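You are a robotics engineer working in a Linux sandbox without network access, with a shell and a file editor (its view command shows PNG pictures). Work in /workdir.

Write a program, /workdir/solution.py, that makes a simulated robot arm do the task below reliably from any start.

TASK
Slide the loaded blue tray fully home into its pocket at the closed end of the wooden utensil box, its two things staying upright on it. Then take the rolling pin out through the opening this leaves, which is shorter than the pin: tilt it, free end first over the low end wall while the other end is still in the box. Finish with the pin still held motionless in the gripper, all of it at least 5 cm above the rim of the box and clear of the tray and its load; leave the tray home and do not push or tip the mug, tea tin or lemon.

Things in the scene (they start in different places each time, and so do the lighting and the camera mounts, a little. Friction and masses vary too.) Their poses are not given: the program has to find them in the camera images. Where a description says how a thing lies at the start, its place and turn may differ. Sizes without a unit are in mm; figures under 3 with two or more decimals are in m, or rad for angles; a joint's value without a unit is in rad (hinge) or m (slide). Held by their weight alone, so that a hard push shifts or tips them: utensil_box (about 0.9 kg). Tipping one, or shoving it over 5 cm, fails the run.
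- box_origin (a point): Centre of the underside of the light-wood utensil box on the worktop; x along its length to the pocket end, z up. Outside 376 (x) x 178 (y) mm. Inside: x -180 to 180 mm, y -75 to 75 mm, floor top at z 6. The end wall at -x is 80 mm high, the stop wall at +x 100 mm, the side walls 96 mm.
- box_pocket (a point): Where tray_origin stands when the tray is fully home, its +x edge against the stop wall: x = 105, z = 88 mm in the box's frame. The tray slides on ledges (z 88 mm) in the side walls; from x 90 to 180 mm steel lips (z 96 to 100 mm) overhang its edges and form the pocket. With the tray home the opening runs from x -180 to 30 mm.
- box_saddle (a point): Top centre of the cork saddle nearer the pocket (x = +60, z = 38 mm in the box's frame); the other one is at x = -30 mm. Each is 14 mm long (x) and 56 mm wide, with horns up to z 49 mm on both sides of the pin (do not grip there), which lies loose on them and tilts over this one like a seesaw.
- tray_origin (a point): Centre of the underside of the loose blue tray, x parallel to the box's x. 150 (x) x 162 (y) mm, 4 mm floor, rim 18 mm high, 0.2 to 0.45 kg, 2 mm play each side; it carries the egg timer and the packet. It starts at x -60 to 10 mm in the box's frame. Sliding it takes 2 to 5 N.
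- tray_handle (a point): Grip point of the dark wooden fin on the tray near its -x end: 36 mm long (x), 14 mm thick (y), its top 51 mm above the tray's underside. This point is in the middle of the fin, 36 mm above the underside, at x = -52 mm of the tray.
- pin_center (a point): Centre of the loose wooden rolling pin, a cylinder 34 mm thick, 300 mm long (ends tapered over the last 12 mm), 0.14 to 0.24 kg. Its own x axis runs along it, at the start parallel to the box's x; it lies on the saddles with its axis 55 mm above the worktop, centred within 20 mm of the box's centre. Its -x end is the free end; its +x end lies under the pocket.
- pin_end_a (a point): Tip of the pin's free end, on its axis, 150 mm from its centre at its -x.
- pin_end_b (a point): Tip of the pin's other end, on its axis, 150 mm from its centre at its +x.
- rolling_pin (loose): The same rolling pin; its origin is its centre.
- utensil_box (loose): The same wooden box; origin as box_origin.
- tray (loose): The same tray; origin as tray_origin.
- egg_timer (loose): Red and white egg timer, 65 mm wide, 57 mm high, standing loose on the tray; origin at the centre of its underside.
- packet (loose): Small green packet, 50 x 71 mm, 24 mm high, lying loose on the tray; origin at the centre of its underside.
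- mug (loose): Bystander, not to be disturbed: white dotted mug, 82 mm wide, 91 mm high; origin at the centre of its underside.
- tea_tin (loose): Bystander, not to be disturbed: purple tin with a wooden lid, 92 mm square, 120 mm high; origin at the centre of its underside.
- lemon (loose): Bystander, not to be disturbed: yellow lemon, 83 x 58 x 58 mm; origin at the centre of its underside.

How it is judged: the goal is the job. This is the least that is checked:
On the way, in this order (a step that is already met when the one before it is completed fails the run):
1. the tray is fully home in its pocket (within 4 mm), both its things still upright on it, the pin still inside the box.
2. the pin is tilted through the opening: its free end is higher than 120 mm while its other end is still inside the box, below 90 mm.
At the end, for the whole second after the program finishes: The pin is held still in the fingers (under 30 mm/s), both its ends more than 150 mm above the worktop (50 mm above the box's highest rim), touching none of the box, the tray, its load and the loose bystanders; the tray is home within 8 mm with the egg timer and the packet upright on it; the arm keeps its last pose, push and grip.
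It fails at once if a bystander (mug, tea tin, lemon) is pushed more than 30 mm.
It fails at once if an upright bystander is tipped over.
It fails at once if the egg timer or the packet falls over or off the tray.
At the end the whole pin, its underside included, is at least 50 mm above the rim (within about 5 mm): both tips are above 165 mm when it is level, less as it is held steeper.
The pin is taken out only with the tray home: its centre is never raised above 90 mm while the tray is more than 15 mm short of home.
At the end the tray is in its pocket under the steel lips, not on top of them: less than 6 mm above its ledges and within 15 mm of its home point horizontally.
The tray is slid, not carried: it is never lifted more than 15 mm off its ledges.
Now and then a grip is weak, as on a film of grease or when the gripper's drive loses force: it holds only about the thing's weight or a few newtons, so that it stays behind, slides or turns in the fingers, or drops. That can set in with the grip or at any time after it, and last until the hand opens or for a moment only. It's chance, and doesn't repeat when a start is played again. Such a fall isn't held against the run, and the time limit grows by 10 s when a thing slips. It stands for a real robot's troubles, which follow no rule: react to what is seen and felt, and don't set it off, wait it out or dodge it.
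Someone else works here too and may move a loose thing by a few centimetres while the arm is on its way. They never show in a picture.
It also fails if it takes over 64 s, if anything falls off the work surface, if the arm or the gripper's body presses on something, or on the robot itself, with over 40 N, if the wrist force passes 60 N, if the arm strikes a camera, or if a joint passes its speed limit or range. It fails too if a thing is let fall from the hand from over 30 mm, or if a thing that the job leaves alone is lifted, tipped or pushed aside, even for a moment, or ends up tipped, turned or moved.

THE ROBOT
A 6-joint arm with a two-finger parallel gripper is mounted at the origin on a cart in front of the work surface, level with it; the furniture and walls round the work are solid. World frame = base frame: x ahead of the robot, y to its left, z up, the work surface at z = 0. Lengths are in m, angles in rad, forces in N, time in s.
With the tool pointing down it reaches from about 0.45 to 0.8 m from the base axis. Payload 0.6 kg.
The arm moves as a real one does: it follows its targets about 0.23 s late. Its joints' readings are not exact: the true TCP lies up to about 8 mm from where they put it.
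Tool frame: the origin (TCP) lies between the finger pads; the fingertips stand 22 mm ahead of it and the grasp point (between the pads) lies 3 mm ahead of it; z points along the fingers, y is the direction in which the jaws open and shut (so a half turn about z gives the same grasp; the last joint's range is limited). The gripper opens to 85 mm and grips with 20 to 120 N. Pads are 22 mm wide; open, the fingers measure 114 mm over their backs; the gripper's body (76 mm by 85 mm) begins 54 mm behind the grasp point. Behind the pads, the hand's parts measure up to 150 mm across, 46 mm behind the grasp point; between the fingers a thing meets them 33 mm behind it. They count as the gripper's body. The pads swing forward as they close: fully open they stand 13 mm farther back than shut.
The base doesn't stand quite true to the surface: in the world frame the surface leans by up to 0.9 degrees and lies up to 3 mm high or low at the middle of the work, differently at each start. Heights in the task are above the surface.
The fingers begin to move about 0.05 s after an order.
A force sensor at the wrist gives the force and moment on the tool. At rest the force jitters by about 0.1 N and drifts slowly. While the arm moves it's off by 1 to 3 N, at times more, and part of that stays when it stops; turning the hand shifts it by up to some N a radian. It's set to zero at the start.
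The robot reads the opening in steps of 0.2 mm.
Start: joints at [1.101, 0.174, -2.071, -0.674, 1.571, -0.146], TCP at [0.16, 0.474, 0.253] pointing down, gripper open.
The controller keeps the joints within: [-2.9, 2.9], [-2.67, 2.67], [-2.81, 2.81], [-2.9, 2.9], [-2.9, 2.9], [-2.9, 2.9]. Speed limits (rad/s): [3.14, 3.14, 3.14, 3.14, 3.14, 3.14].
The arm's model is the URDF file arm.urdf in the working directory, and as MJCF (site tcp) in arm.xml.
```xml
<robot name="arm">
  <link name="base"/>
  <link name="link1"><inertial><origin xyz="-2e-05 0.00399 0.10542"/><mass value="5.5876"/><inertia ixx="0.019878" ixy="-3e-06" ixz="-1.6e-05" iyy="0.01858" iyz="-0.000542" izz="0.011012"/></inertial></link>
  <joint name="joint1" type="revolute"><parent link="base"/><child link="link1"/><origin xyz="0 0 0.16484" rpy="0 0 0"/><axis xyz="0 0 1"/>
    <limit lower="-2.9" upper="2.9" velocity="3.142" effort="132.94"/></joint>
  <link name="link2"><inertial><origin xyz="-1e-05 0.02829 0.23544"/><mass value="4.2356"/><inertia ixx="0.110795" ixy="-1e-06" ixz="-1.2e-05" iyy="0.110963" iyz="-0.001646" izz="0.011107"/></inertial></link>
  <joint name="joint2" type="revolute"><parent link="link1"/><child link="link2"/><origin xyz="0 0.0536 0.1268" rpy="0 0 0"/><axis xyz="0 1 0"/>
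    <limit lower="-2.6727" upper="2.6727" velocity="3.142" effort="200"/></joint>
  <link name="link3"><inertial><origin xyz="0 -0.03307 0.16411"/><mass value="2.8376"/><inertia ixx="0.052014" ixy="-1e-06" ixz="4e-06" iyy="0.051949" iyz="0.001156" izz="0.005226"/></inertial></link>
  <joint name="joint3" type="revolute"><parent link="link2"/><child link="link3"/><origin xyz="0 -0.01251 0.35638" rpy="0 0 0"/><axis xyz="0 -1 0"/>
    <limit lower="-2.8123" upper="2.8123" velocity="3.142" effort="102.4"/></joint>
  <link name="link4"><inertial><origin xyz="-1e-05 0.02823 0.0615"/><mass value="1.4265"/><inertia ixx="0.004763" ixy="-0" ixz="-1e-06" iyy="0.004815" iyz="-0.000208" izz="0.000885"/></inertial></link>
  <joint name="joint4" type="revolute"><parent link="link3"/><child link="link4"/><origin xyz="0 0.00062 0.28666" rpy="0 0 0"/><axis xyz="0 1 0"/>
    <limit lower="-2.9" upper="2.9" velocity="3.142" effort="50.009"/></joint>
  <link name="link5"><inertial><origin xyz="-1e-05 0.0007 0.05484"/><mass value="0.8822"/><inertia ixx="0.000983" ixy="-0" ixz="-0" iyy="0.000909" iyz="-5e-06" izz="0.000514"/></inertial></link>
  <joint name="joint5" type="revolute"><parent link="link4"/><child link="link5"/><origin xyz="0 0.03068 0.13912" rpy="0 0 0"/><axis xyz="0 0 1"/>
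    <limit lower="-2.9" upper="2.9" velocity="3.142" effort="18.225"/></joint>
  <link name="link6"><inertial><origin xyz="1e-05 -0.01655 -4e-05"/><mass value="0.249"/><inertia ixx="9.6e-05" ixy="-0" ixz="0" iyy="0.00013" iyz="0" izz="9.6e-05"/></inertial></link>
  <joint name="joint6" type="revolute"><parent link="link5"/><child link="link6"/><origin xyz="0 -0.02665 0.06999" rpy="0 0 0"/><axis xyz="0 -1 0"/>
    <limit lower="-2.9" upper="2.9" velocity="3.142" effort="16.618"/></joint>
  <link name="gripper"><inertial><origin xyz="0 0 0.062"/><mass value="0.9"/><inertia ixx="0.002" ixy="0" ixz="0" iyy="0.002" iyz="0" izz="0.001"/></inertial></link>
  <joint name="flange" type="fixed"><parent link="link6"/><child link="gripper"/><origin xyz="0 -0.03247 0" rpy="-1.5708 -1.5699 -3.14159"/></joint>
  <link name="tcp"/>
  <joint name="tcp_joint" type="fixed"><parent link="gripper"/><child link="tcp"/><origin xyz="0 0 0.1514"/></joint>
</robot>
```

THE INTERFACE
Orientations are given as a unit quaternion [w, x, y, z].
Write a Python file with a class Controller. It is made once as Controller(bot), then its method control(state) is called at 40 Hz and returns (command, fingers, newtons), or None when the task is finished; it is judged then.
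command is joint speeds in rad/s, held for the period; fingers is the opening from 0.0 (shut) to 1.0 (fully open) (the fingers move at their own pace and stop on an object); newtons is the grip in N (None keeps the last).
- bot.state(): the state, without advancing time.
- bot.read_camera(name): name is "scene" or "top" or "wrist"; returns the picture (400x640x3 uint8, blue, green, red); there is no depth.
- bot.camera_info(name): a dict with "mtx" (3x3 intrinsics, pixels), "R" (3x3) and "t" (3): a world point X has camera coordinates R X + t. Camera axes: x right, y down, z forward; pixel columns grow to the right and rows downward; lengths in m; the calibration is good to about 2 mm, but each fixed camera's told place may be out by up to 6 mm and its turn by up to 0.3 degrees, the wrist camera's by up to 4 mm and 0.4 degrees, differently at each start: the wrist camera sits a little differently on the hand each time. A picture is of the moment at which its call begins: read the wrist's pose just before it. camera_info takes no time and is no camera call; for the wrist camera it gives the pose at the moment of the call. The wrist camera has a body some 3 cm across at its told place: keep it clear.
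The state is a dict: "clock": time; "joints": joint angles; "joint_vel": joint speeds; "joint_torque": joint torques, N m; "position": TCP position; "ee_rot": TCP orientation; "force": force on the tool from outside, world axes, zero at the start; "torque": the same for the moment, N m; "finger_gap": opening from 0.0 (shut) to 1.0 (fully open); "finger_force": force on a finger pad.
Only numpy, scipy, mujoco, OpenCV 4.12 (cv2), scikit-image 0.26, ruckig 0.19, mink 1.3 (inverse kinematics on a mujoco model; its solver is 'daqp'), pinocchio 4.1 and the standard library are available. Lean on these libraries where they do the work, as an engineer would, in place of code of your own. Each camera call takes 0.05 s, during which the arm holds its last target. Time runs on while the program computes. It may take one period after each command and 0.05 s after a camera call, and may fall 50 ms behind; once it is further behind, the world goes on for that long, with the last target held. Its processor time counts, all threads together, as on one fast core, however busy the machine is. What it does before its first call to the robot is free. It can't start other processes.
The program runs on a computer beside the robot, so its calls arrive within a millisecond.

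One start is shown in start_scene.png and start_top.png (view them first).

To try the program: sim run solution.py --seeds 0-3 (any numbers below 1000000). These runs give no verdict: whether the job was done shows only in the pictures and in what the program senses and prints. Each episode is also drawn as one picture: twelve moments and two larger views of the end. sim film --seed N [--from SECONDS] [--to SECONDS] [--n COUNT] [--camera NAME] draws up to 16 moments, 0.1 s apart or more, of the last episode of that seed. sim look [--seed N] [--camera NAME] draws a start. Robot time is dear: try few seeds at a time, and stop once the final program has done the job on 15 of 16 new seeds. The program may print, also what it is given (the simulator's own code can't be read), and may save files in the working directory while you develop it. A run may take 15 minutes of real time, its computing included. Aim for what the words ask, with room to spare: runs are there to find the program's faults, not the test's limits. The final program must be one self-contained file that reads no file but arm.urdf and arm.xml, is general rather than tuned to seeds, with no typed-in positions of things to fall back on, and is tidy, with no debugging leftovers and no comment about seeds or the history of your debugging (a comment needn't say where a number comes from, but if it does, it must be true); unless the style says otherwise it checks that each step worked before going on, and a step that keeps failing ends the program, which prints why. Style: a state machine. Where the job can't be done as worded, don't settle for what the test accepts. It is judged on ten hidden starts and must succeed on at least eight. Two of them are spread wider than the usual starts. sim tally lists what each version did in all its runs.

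View /workdir/start_scene.png

View /workdir/start_top.png

```bash
cd /workdir; ls -la; cat arm.xml; sim --help; sim run --help; sim look --help; sim film --help; nproc
```

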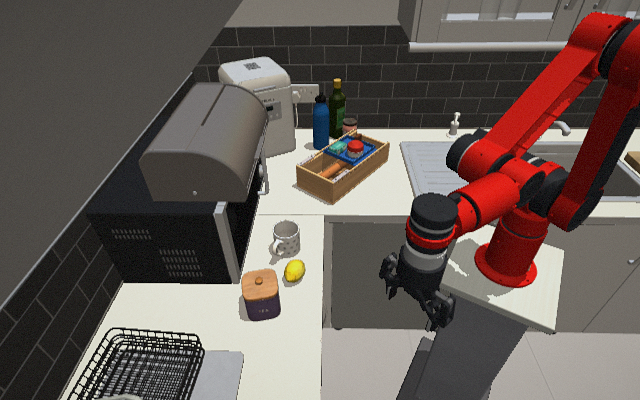

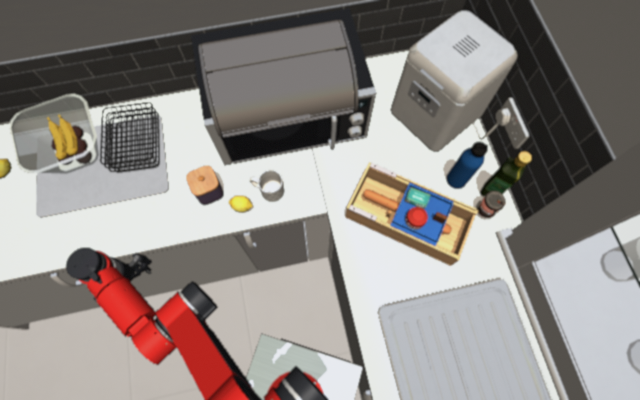

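```text
total 772
drwxr-xr-x  3 agent agent   4096 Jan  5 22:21 .
drwxr-xr-x 23 root  root    4096 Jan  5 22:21 ..
-rw-r--r--  1 agent agent   3061 Jan  1  1970 arm.urdf
-rw-r--r--  1 agent agent   2100 Jan  1  1970 arm.xml
drwxr-xr-x  2 agent agent   4096 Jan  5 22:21 pics
-rw-r--r--  1 agent agent 460888 Jan  1  1970 start_scene.png
-rw-r--r--  1 agent agent 304447 Jan  1  1970 start_top.png
<mujoco model="arm">
  <compiler angle="radian" eulerseq="XYZ"/>
  <worldbody>
    <body name="link1" pos="0 0 0.16484" euler="0 0 0">
      <joint name="joint1" axis="0 0 1" range="-2.9 2.9" armature="1.93"/>
      <inertial pos="-2e-05 0.00399 0.10542" mass="5.5876" fullinertia="0.019878 0.01858 0.011012 -3e-06 -1.6e-05 -0.000542"/>
      <body name="link2" pos="0 0.0536 0.1268" euler="0 0 0">
        <joint name="joint2" axis="0 1 0" range="-2.6727 2.6727" armature="3.21"/>
        <inertial pos="-1e-05 0.02829 0.23544" mass="4.2356" fullinertia="0.110795 0.110963 0.011107 -1e-06 -1.2e-05 -0.001646"/>
        <body name="link3" pos="0 -0.01251 0.35638" euler="0 0 0">
          <joint name="joint3" axis="0 -1 0" range="-2.8123 2.8123" armature="1.12"/>
          <inertial pos="0 -0.03307 0.16411" mass="2.8376" fullinertia="0.052014 0.051949 0.005226 -1e-06 4e-06 0.001156"/>
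          <body name="link4" pos="0 0.00062 0.28666" euler="0 0 0">
            <joint name="joint4" axis="0 1 0" range="-2.9 2.9" armature="0.336"/>
            <inertial pos="-1e-05 0.02823 0.0615" mass="1.4265" fullinertia="0.004763 0.004815 0.000885 -0 -1e-06 -0.000208"/>
            <body name="link5" pos="0 0.03068 0.13912" euler="0 0 0">
              <joint name="joint5" axis="0 0 1" range="-2.9 2.9" armature="0.106"/>
              <inertial pos="-1e-05 0.0007 0.05484" mass="0.8822" fullinertia="0.000983 0.000909 0.000514 -0 -0 -5e-06"/>
              <body name="link6" pos="0 -0.02665 0.06999" euler="0 0 0">
                <joint name="joint6" axis="0 -1 0" range="-2.9 2.9" armature="0.0956"/>
                <inertial pos="1e-05 -0.01655 -4e-05" mass="0.249" fullinertia="9.6e-05 0.00013 9.6e-05 -0 0 0"/>
                <body name="gripper" pos="0 -0.03247 0" euler="-1.5708 -1.5699 -3.14159">
                  <inertial pos="0 0 0.062" mass="0.9" diaginertia="0.002 0.002 0.001"/>
                  <site name="tcp" pos="0 0 0.1514"/>
                </body>
              </body>
            </body>
          </body>
        </body>
      </body>
    </body>
  </worldbody>
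</mujoco>usage: sim [-h] {run,look,film,tally} ...

positional arguments:
  {run,look,film,tally}

options:
  -h, --help            show this help message and exit
usage: sim run [-h] [--seeds SEEDS] [--film] program

positional arguments:
  program

options:
  -h, --help     show this help message and exit
  --seeds SEEDS
  --film
usage: sim look [-h] [--seed SEED] [--camera CAMERA]

options:
  -h, --help       show this help message and exit
  --seed SEED
  --camera CAMERA
usage: sim film [-h] [--seed SEED] [--from START] [--to STOP] [--n N]
                [--camera CAMERA]

options:
  -h, --help       show this help message and exit
  --seed SEED
  --from START
  --to STOP
  --n N
  --camera CAMERA
4
```

```bash
cd /workdir; for s in 1 2 3 4 5 6; do sim look --seed $s --camera top; done; sim look --seed 1 --camera wrist; sim look --seed 1; ls pics; sim tally
```

```text
picture: /workdir/pics/look_1.png
picture: /workdir/pics/look_2.png
picture: /workdir/pics/look_3.png
picture: /workdir/pics/look_4.png
picture: /workdir/pics/look_5.png
picture: /workdir/pics/look_6.png
picture: /workdir/pics/look_7.png
picture: /workdir/pics/look_8.png
look_1.png
look_2.png
look_3.png
look_4.png
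look_5.png
look_6.png
look_7.png
look_8.png
no runs yet
```

```bash
cd /workdir; python3 -c "
import cv2,numpy as np
I=[cv2.imread(f'pics/look_{i}.png') for i in range(1,9)]
print([i.shape for i in I])
I=[cv2.resize(i,(640,400)) for i in I]
cv2.imwrite('m.png',np.vstack([np.hstack(I[i:i+2]) for i in range(0,8,2)]))"
```

View /workdir/m.png

```text
[(400, 640, 3), (400, 640, 3), (400, 640, 3), (400, 640, 3), (400, 640, 3), (400, 640, 3), (400, 640, 3), (400, 640, 3)]
```

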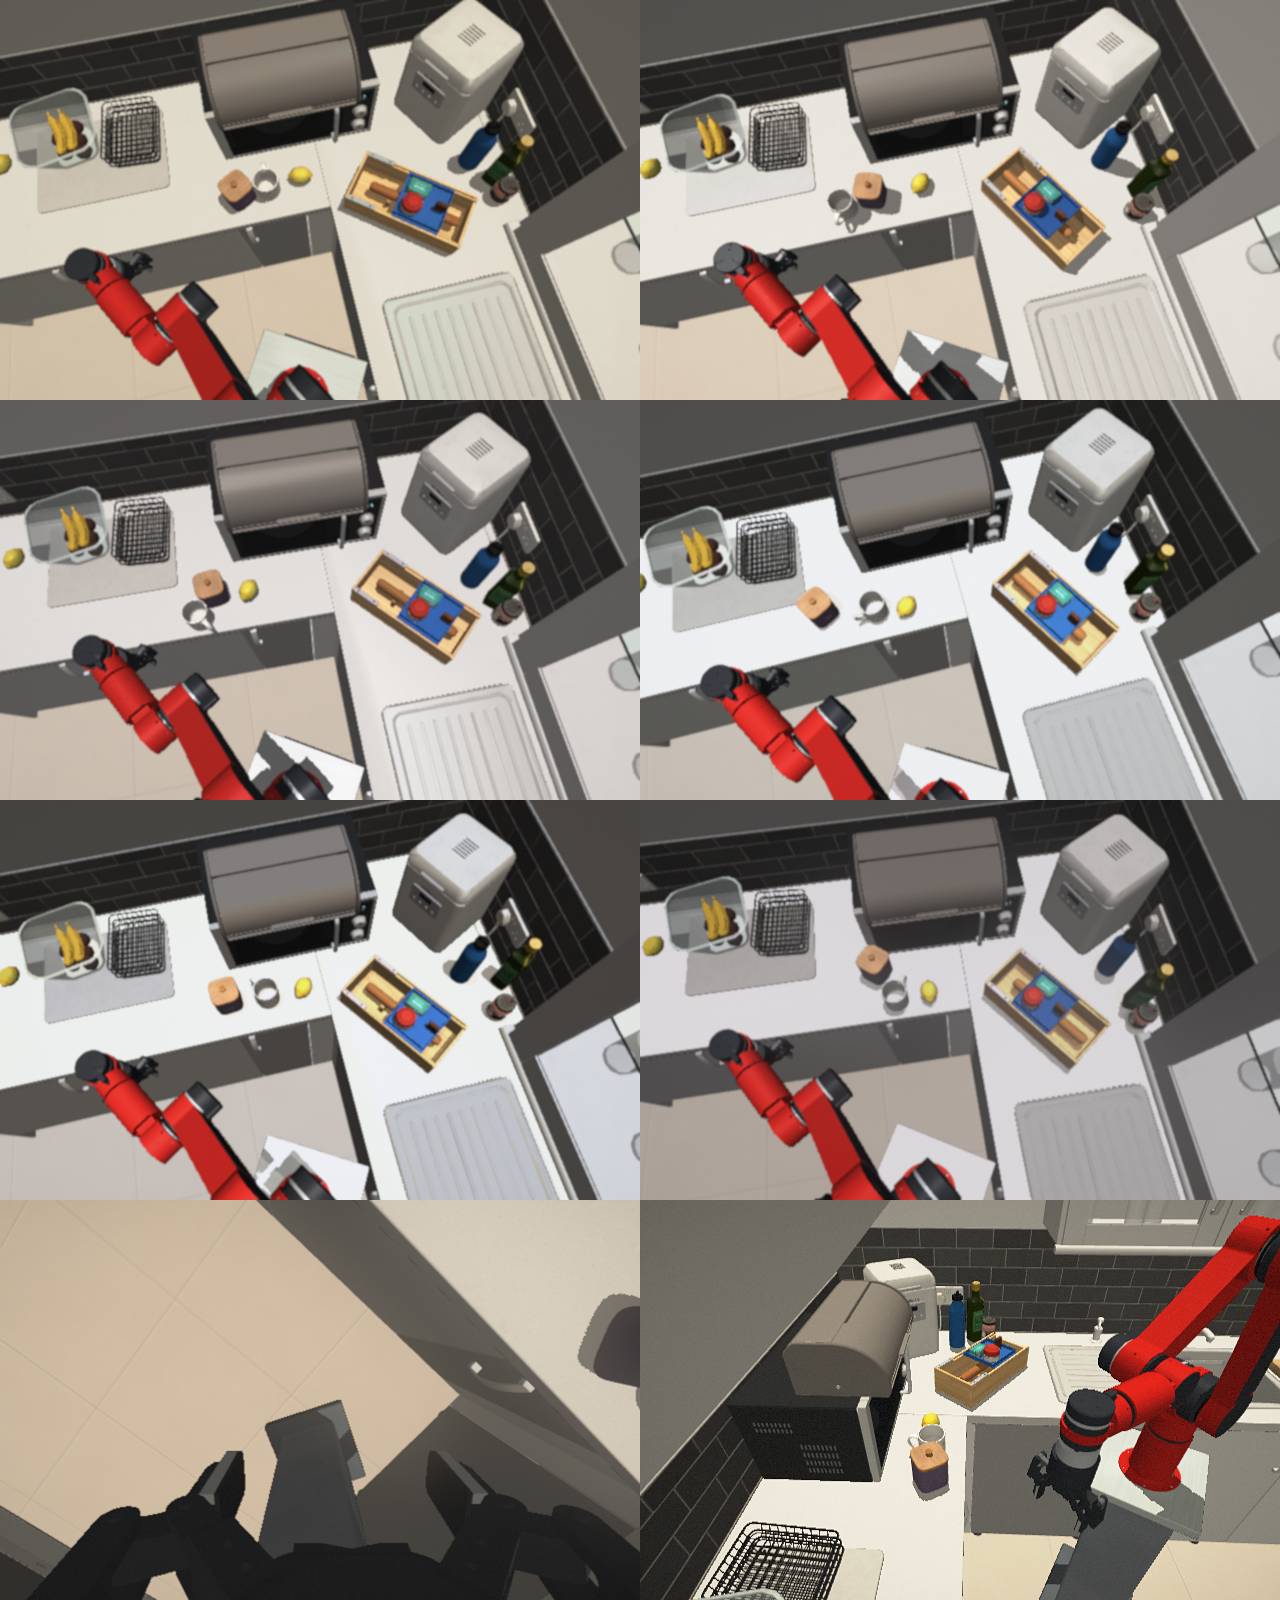

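```bash
cd /workdir; mkdir -p d; cat > probe.py <<'E'
import numpy as np, pickle, glob
np.set_printoptions(precision=4,suppress=True)
from scipy.spatial.transform import Rotation as Ro
class Controller:
    def __init__(s,bot):
        s.bot=bot
    def control(s,st):
        print(st)
        D={}
        for n in ['scene','top','wrist']:
            c=s.bot.camera_info(n); D[n]=(s.bot.read_camera(n),c)
            R=np.array(c['R']);t=np.array(c['t'])
            print(n,c,-R.T@t)
        q=st['ee_rot'];Rt=Ro.from_quat([*q[1:],q[0]]).as_matrix()
        print(Rt, Rt.T@R.T, Rt.T@(-R.T@t-st['position']))
        pickle.dump(D,open('d/p%d.pkl'%len(glob.glob('d/p*')),'wb'))
        return None
E
sim run probe.py --seeds 1; ls d
```

```text
seed 1: ran (1.45 s)
  peaks (forces smoothed over 0.04 s; joint_speed as a share of its limit): {'wrist_N': 0.05, 'joint_speed': 0.0}
  printed:
    {'clock': 0.0, 'joints': array([ 1.1008,  0.1737, -2.0802, -0.6685,  1.5708, -0.1462]), 'joint_vel': array([ 0.0004, -0.    , -0.001 , -0.0007,  0.0019,  0.0013]), 'joint_torque': array([ -0.3396, -24.1288,  15.9404,  -4.6886,   0.0097,   0.0176]), 'position': array([0.1573, 0.4696, 0.2482]), 'ee_rot': array([ 0.0033,  0.8121,  0.5835, -0.0065]), 'force': array([0., 0., 0.]), 'torque': array([0.0079, 0.0053, 0.003 ]), 'finger_force': 0.0, 'finger_gap': 1.0001405152224825}
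    scene {'mtx': array([[360.7751,   0.    , 314.4196],
           [  0.    , 360.7751, 199.8324],
           [  0.    ,   0.    ,   1.    ]]), 'R': array([[-0.8434, -0.5372,  0.0068],
           [-0.3397,  0.5234, -0.7815],
           [ 0.4163, -0.6614, -0.6239]]), 't': array([0.5793, 0.204 , 1.0691])} [0.1128 0.9116 0.8225]
    top {'mtx': array([[421.2302,   0.    , 320.5686],
           [  0.    , 421.2302, 198.7443],
           [  0.    ,   0.    ,   1.    ]]), 'R': array([[ 0.2944, -0.9556, -0.0134],
           [-0.902 , -0.2732, -0.3344],
           [ 0.3159,  0.1105, -0.9423]]), 't': array([-0.0531,  0.5665,  1.2021])} [ 0.1469 -0.0288  1.3215]
    wrist {'mtx': array([[304.9416,   0.    , 315.1348],
           [  0.    , 304.9416, 198.2301],
           [  0.    ,   0.    ,   1.    ]]), 'R': array([[ 0.9477, -0.319 , -0.0023],
           [-0.3051, -0.9083,  0.2863],
           [-0.0934, -0.2706, -0.9582]]), 't': array([0.0136, 0.4369, 0.5141])} [0.1684 0.5402 0.3676]
    [[ 0.319   0.9477 -0.0066]
     [ 0.9477 -0.319  -0.0129]
     [-0.0144 -0.0021 -0.9999]] [[-0.     -0.9622 -0.2724]
     [ 1.      0.     -0.0001]
     [ 0.0001 -0.2724  0.9622]] [ 0.0687 -0.0123 -0.1204]
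1 run
p0.pkl
```

```bash
cd /workdir; cat > t1.py <<'E'
import pickle,cv2,numpy as np
D=pickle.load(open('d/p0.pkl','rb'))
a=cv2.resize(D['top'][0][80:380,300:640],None,fx=3,fy=3,interpolation=cv2.INTER_CUBIC)
b=cv2.resize(D['scene'][0][0:300,220:560],None,fx=3,fy=3,interpolation=cv2.INTER_CUBIC)
cv2.imwrite('m.png',np.hstack([a,b]))
E
python3 t1.py
```

View /workdir/m.png

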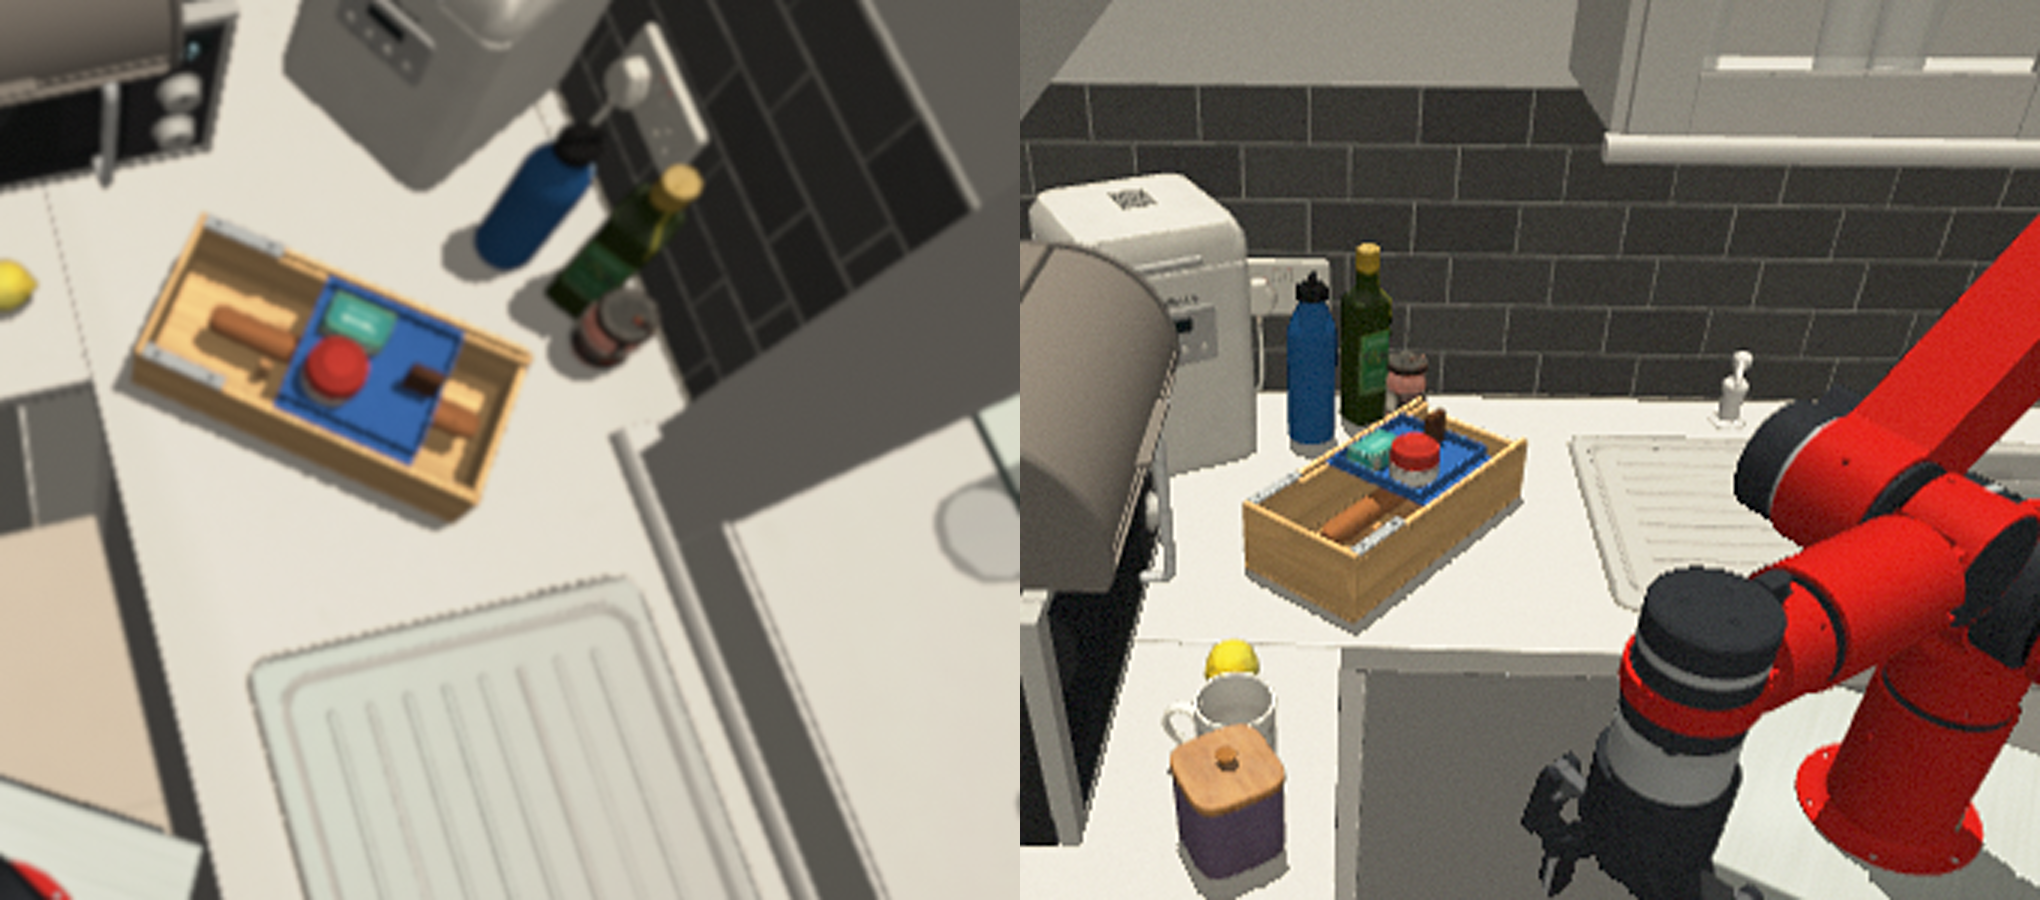

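```bash
cd /workdir; cat > t2.py <<'E'
import pickle,cv2,numpy as np
np.set_printoptions(precision=3,suppress=True)
D=pickle.load(open('d/p0.pkl','rb'))
def P(n): c=D[n][1]; return c['mtx']@np.c_[c['R'],c['t']]
def tri(a,b):
    a=np.array(a)/3+[300,80]; b=(np.array(b)-[1020,0])/3+[220,0]
    X=cv2.triangulatePoints(P('top'),P('scene'),a,b)[:,0]; X/=X[3]
    u=P('top')@X
    return X[:3],u[:2]/u[2]-a
def onz(a,z):
    a=np.array(a)/3+[300,80];c=D['top'][1];d=c['R'].T@np.linalg.solve(c['mtx'],[*a,1]);o=-c['R'].T@c['t'];return o+d*(z-o[2])/d[2]
for n,a,b in [('cab',(618,432),(1607,148)),('oil',(682,183),(1367,247)),('blue',(585,135),(1312,278)),('jar',(627,310),(1407,357)),('box++',(132,372),(1355,553)),('box+-',(205,213),(1245,505)),('box-+',(478,503),(1526,440)),('box--',(530,355),(1422,400))]: print(n,*tri(a,b))
z=tri((618,432),(1607,148))[0][2]
print(onz((810,890),z), onz((690,400),0),onz((555,90),0))
hsv=cv2.cvtColor(D['top'][0],cv2.COLOR_BGR2HSV)
for n,p in dict(pin=(250,330),floor=(200,290),side=(300,445),tray=(390,410),red=(335,365),bot=(520,215),top=(300,600),fin=(422,378),gnd=(50,700)).items(): print(n,hsv[p[1]//3+80,p[0]//3+300])
E
python3 t2.py
```

```text
cab [ 0.493 -0.316  0.469] [ 0.065 -0.834]
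oil [ 0.838 -0.406  0.258] [-0.017 -0.961]
blue [ 0.876 -0.319  0.235] [-0.014 -0.39 ]
jar [ 0.776 -0.43   0.098] [ 0.012 -0.365]
box++ [0.574 0.044 0.099] [ 0.174 -3.902]
box+- [0.761 0.016 0.088] [-0.    -0.007]
box-+ [ 0.536 -0.325  0.083] [ 0.081 -0.726]
box-- [ 0.705 -0.347  0.084] [ 0.03  -0.595]
[ 0.232 -0.474  0.469] [ 0.74  -0.543  0.   ] [ 1.082 -0.338  0.   ]
pin [ 12 159 172]
floor [ 20 111 245]
side [ 17 122  98]
tray [107 169 167]
red [  2 192 198]
bot [105 183  60]
top [ 21  21 229]
fin [ 11 152  47]
gnd [ 17  51 213]
```

```bash
cd /workdir; cat > probe2.py <<'E'
import numpy as np, pickle, glob, cv2, mujoco, mink
np.set_printoptions(precision=4,suppress=True,linewidth=150)
from scipy.spatial.transform import Rotation as Ro, Slerp
DT=0.025
def onz(c,a,z):
    d=c['R'].T@np.linalg.solve(c['mtx'],[*a,1]);o=-c['R'].T@c['t'];return o+d*(z-o[2])/d[2]
class Controller:
    def __init__(s,bot):
        s.m=mujoco.MjModel.from_xml_path('arm.xml'); s.cf=mink.Configuration(s.m)
        s.task=mink.FrameTask('tcp','site',1.,.3)
        s.bot=bot; s.g=s.run(); s.f=1.;s.L=[];s.log=[]
    def control(s,st):
        s.st=st
        r=next(s.g,None); s.log.append((st,s.q.copy())); return r
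    def ik(s,p,R):
        s.cf.update(s.q); s.task.set_target(mink.SE3.from_rotation_and_translation(mink.SO3.from_matrix(R),p))
        for i in range(3): s.cf.integrate_inplace(mink.solve_ik(s.cf,[s.task],1.,'daqp',damping=1e-6),1.)
        return s.cf.q.copy()
    def move(s,p,R,T):
        p0=s.p;sl=Slerp([0,1],Ro.from_matrix([s.R,R]));n=int(T/DT)
        for i in range(1,n+25):
            u=min(1,i/n);u=u**3*(10-15*u+6*u*u)
            q=s.ik(p0+(p-p0)*u,sl(min(u,1)).as_matrix());v=(q-s.q)/DT;s.q=q
            yield v,s.f,40
        s.p,s.R=p,R
        print(s.st['clock'],s.st['joints']-s.q,s.st['position']-p,s.st['force'],s.st['torque'])
    def snap(s):
        D={'st':s.st}
        for n in ['wrist','scene','top']:
            c=s.bot.camera_info(n); D[n]=(s.bot.read_camera(n),c)
        s.L.append(D);return D
    def run(s):
        s.q=s.st['joints'].copy();s.p=s.st['position'];s.R=Ro.from_quat(np.roll(s.st['ee_rot'],-1)).as_matrix()
        im,c=s.snap()['top']
        hsv=cv2.cvtColor(im,cv2.COLOR_BGR2HSV)
        m=cv2.morphologyEx(cv2.inRange(hsv,(0,85,50),(180,255,255)),cv2.MORPH_CLOSE,np.ones((3,3)))
        C=max(cv2.findContours(m,0,1)[0],key=cv2.contourArea)[:,0]
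        P=np.float32([onz(c,a,.07)[:2] for a in C]);(x,y),(w,h),a=cv2.minAreaRect(P)
        a=np.radians(a if w>h else a+90)%np.pi;print(x,y,w,h,a)
        assert abs(x-.64)<.08 and abs(y+.15)<.06 and .9<a<1.7
        B=Ro.from_euler('z',a).as_matrix();o=np.array([x,y,0])
        def hand(t): return B@Ro.from_euler('y',180-t,degrees=True).as_matrix()
        yield from s.move(o+B@[0.0,0,.25],hand(0),3.);s.snap()
        s.f=.6
        yield from s.move(o+B@[-0.08,0,.19],hand(0),1.);s.snap()
        s.f=0
        yield from s.move(o+B@[0.0,0,.2],hand(15),1.);s.snap()
        pickle.dump((s.L,s.log),open('d/q%d.pkl'%len(glob.glob('d/q*')),'wb'))
E
sim run probe2.py --seeds 2;sim run probe2.py --seeds 5; python3 -c "
import pickle,cv2,numpy as np
cv2.imwrite('m.png',cv2.resize(np.hstack([np.vstack([d['wrist'][0] for d in pickle.load(open(f'd/q{i}.pkl','rb'))[0][1:]]) for i in (0,1)]),None,fx=1.5,fy=1.5))"
```

View /workdir/m.png

```text
seed 2: stopped at 0.15 s: the program stopped with an error, or used up its computing time (0.15 s)
  peaks (forces smoothed over 0.04 s; joint_speed as a share of its limit): {'wrist_N': 0.03, 'joint_speed': 0.0}
  printed:
    Traceback (most recent call last):
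      File "/workdir/probe2.py", line 14, in control
        r=next(s.g,None); s.log.append((st,s.q.copy())); return r
      File "/workdir/probe2.py", line 40, in run
        assert abs(x-.64)<.08 and abs(y+.15)<.06 and .9<a<1.7
               ^^^^^^^^^^^^^^^^^^^^^^^^^^^^^^^^^^^^^^^^^^^^^^
    AssertionError
    0.08804653584957123 0.42485883831977844 0.6779744625091553 0.18371184170246124 1.1475116389249393
1 run
seed 5: stopped at 0.15 s: the program stopped with an error, or used up its computing time (0.15 s)
  peaks (forces smoothed over 0.04 s; joint_speed as a share of its limit): {'wrist_N': 0.04, 'joint_speed': 0.0}
  printed:
    Traceback (most recent call last):
      File "/workdir/probe2.py", line 14, in control
        r=next(s.g,None); s.log.append((st,s.q.copy())); return r
      File "/workdir/probe2.py", line 40, in run
        assert abs(x-.64)<.08 and abs(y+.15)<.06 and .9<a<1.7
               ^^^^^^^^^^^^^^^^^^^^^^^^^^^^^^^^^^^^^^^^^^^^^^
    AssertionError
    0.0861559808254242 0.4204863905906677 0.6440280079841614 0.18069298565387726 1.1491303082354896
1 run
Traceback (most recent call last):
  File "<string>", line 3, in <module>
    cv2.imwrite('m.png',cv2.resize(np.hstack([np.vstack([d['wrist'][0] for d in pickle.load(open(f'd/q{i}.pkl','rb'))[0][1:]]) for i in (0,1)]),None,fx=1.5,fy=1.5))
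                                                                                            ~~~~^^^^^^^^^^^^^^^^^^^^
FileNotFoundError: [Errno 2] No such file or directory: 'd/q0.pkl'
```

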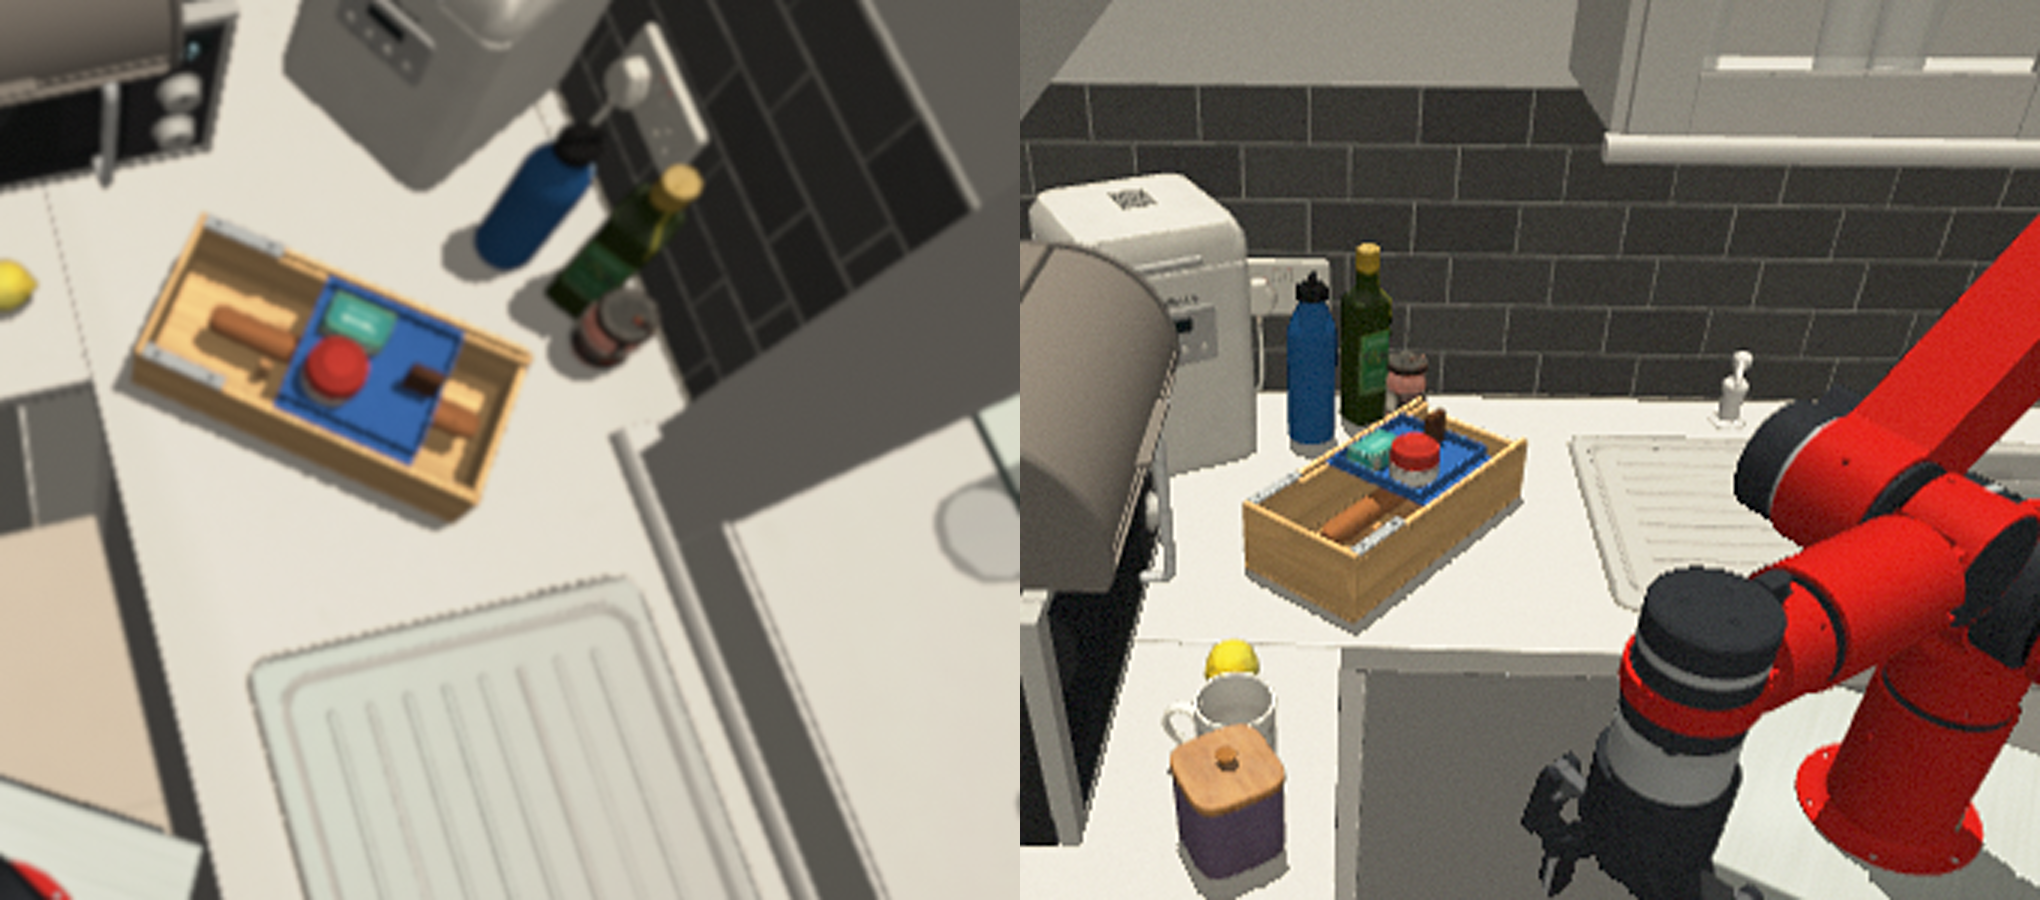

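```bash
cd /workdir; python3 - <<'E'
s=open('probe2.py').read()
s=s.replace("(0,85,50),(180,255,255)","(8,85,50),(130,255,255)")
s=s.replace("        yield from s.move(o+B@[0.0,0,.25],hand(0),3.);s.snap()","""        q0=s.q.copy();s.q=q0.copy();s.q[0]=-.3;s.q[5]=-.3-(a-np.pi)
        s.p,s.R=o+B@[0.0,0,.25],hand(0)
        for i in range(5): s.q=s.ik(s.p,s.R)
        q1=s.q;s.q=q0;print(q1)
        for i in range(1,101):
            u=i/100;u=u**3*(10-15*u+6*u*u);q=q0+(q1-q0)*u;v=(q-s.q)/DT;s.q=q
            yield v,1,40
        yield from s.move(s.p,s.R,.1);s.snap()""")
open('probe2.py','w').write(s)
E
sim run probe2.py --seeds 2;sim run probe2.py --seeds 5; python3 -c "
import pickle,cv2,numpy as np
cv2.imwrite('m.png',cv2.resize(np.hstack([np.vstack([d['wrist'][0] for d in pickle.load(open(f'd/q{i}.pkl','rb'))[0][1:]]) for i in (0,1)]),None,fx=1.5,fy=1.5))"
```

View /workdir/m.png

```text
seed 2: ran (8.3 s)
  peaks (forces smoothed over 0.04 s; joint_speed as a share of its limit): {'wrist_N': 0.94, 'joint_speed': 0.46}
  printed:
    0.6384174227714539 -0.12599150836467743 0.38324403762817383 0.20362576842308044 1.034858127180852
    [-0.3063  0.546  -1.5178 -0.4931  1.5708  1.7995]
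    3.35 [ 0.0003 -0.0061  0.     -0.0051  0.     -0.    ] [ 0.0013 -0.0002  0.005 ] [-2.979   1.8481  0.0713] [-0.0094  0.0004  0.0093]
    5.1 [ 0.0003 -0.0062  0.0003 -0.005   0.      0.0001] [ 0.0017 -0.0005  0.0051] [-2.9442  1.9616 -0.1059] [-0.006  -0.0065  0.0067]
    6.85 [-0.0001 -0.0061  0.     -0.005  -0.0002 -0.    ] [ 0.0014 -0.0007  0.005 ] [-3.2066  1.6104  0.0722] [-0.1885  0.0998  0.0025]
seed 2 drawn, picture: /workdir/pics/film_4_2.png
1 run
seed 5: ran (8.3 s)
  peaks (forces smoothed over 0.04 s; joint_speed as a share of its limit): {'wrist_N': 0.97, 'joint_speed': 0.43}
  printed:
    0.6256320476531982 -0.13597971200942993 0.37386882305145264 0.2014744132757187 1.1214081328683096
    [-0.3273  0.52   -1.5625 -0.5118  1.5708  1.692 ]
    3.35 [ 0.0002 -0.      0.0092 -0.0052  0.     -0.    ] [ 0.0041 -0.0012  0.0053] [ 1.4972 -5.85   -0.0378] [-0.3371 -0.0681 -0.2441]
    5.1 [ 0.0003 -0.0002  0.0095 -0.0051 -0.0001  0.    ] [ 0.0044 -0.0019  0.0053] [ 1.6059 -5.4837 -0.0448] [-0.3387 -0.0703 -0.2441]
    6.85 [-0.0002 -0.0001  0.0092 -0.0051 -0.0002 -0.    ] [ 0.0041 -0.002   0.0051] [ 1.134  -7.2936 -0.9445] [-0.5811  0.0982 -0.3707]
seed 5 drawn, picture: /workdir/pics/film_5_5.png
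1 run
```

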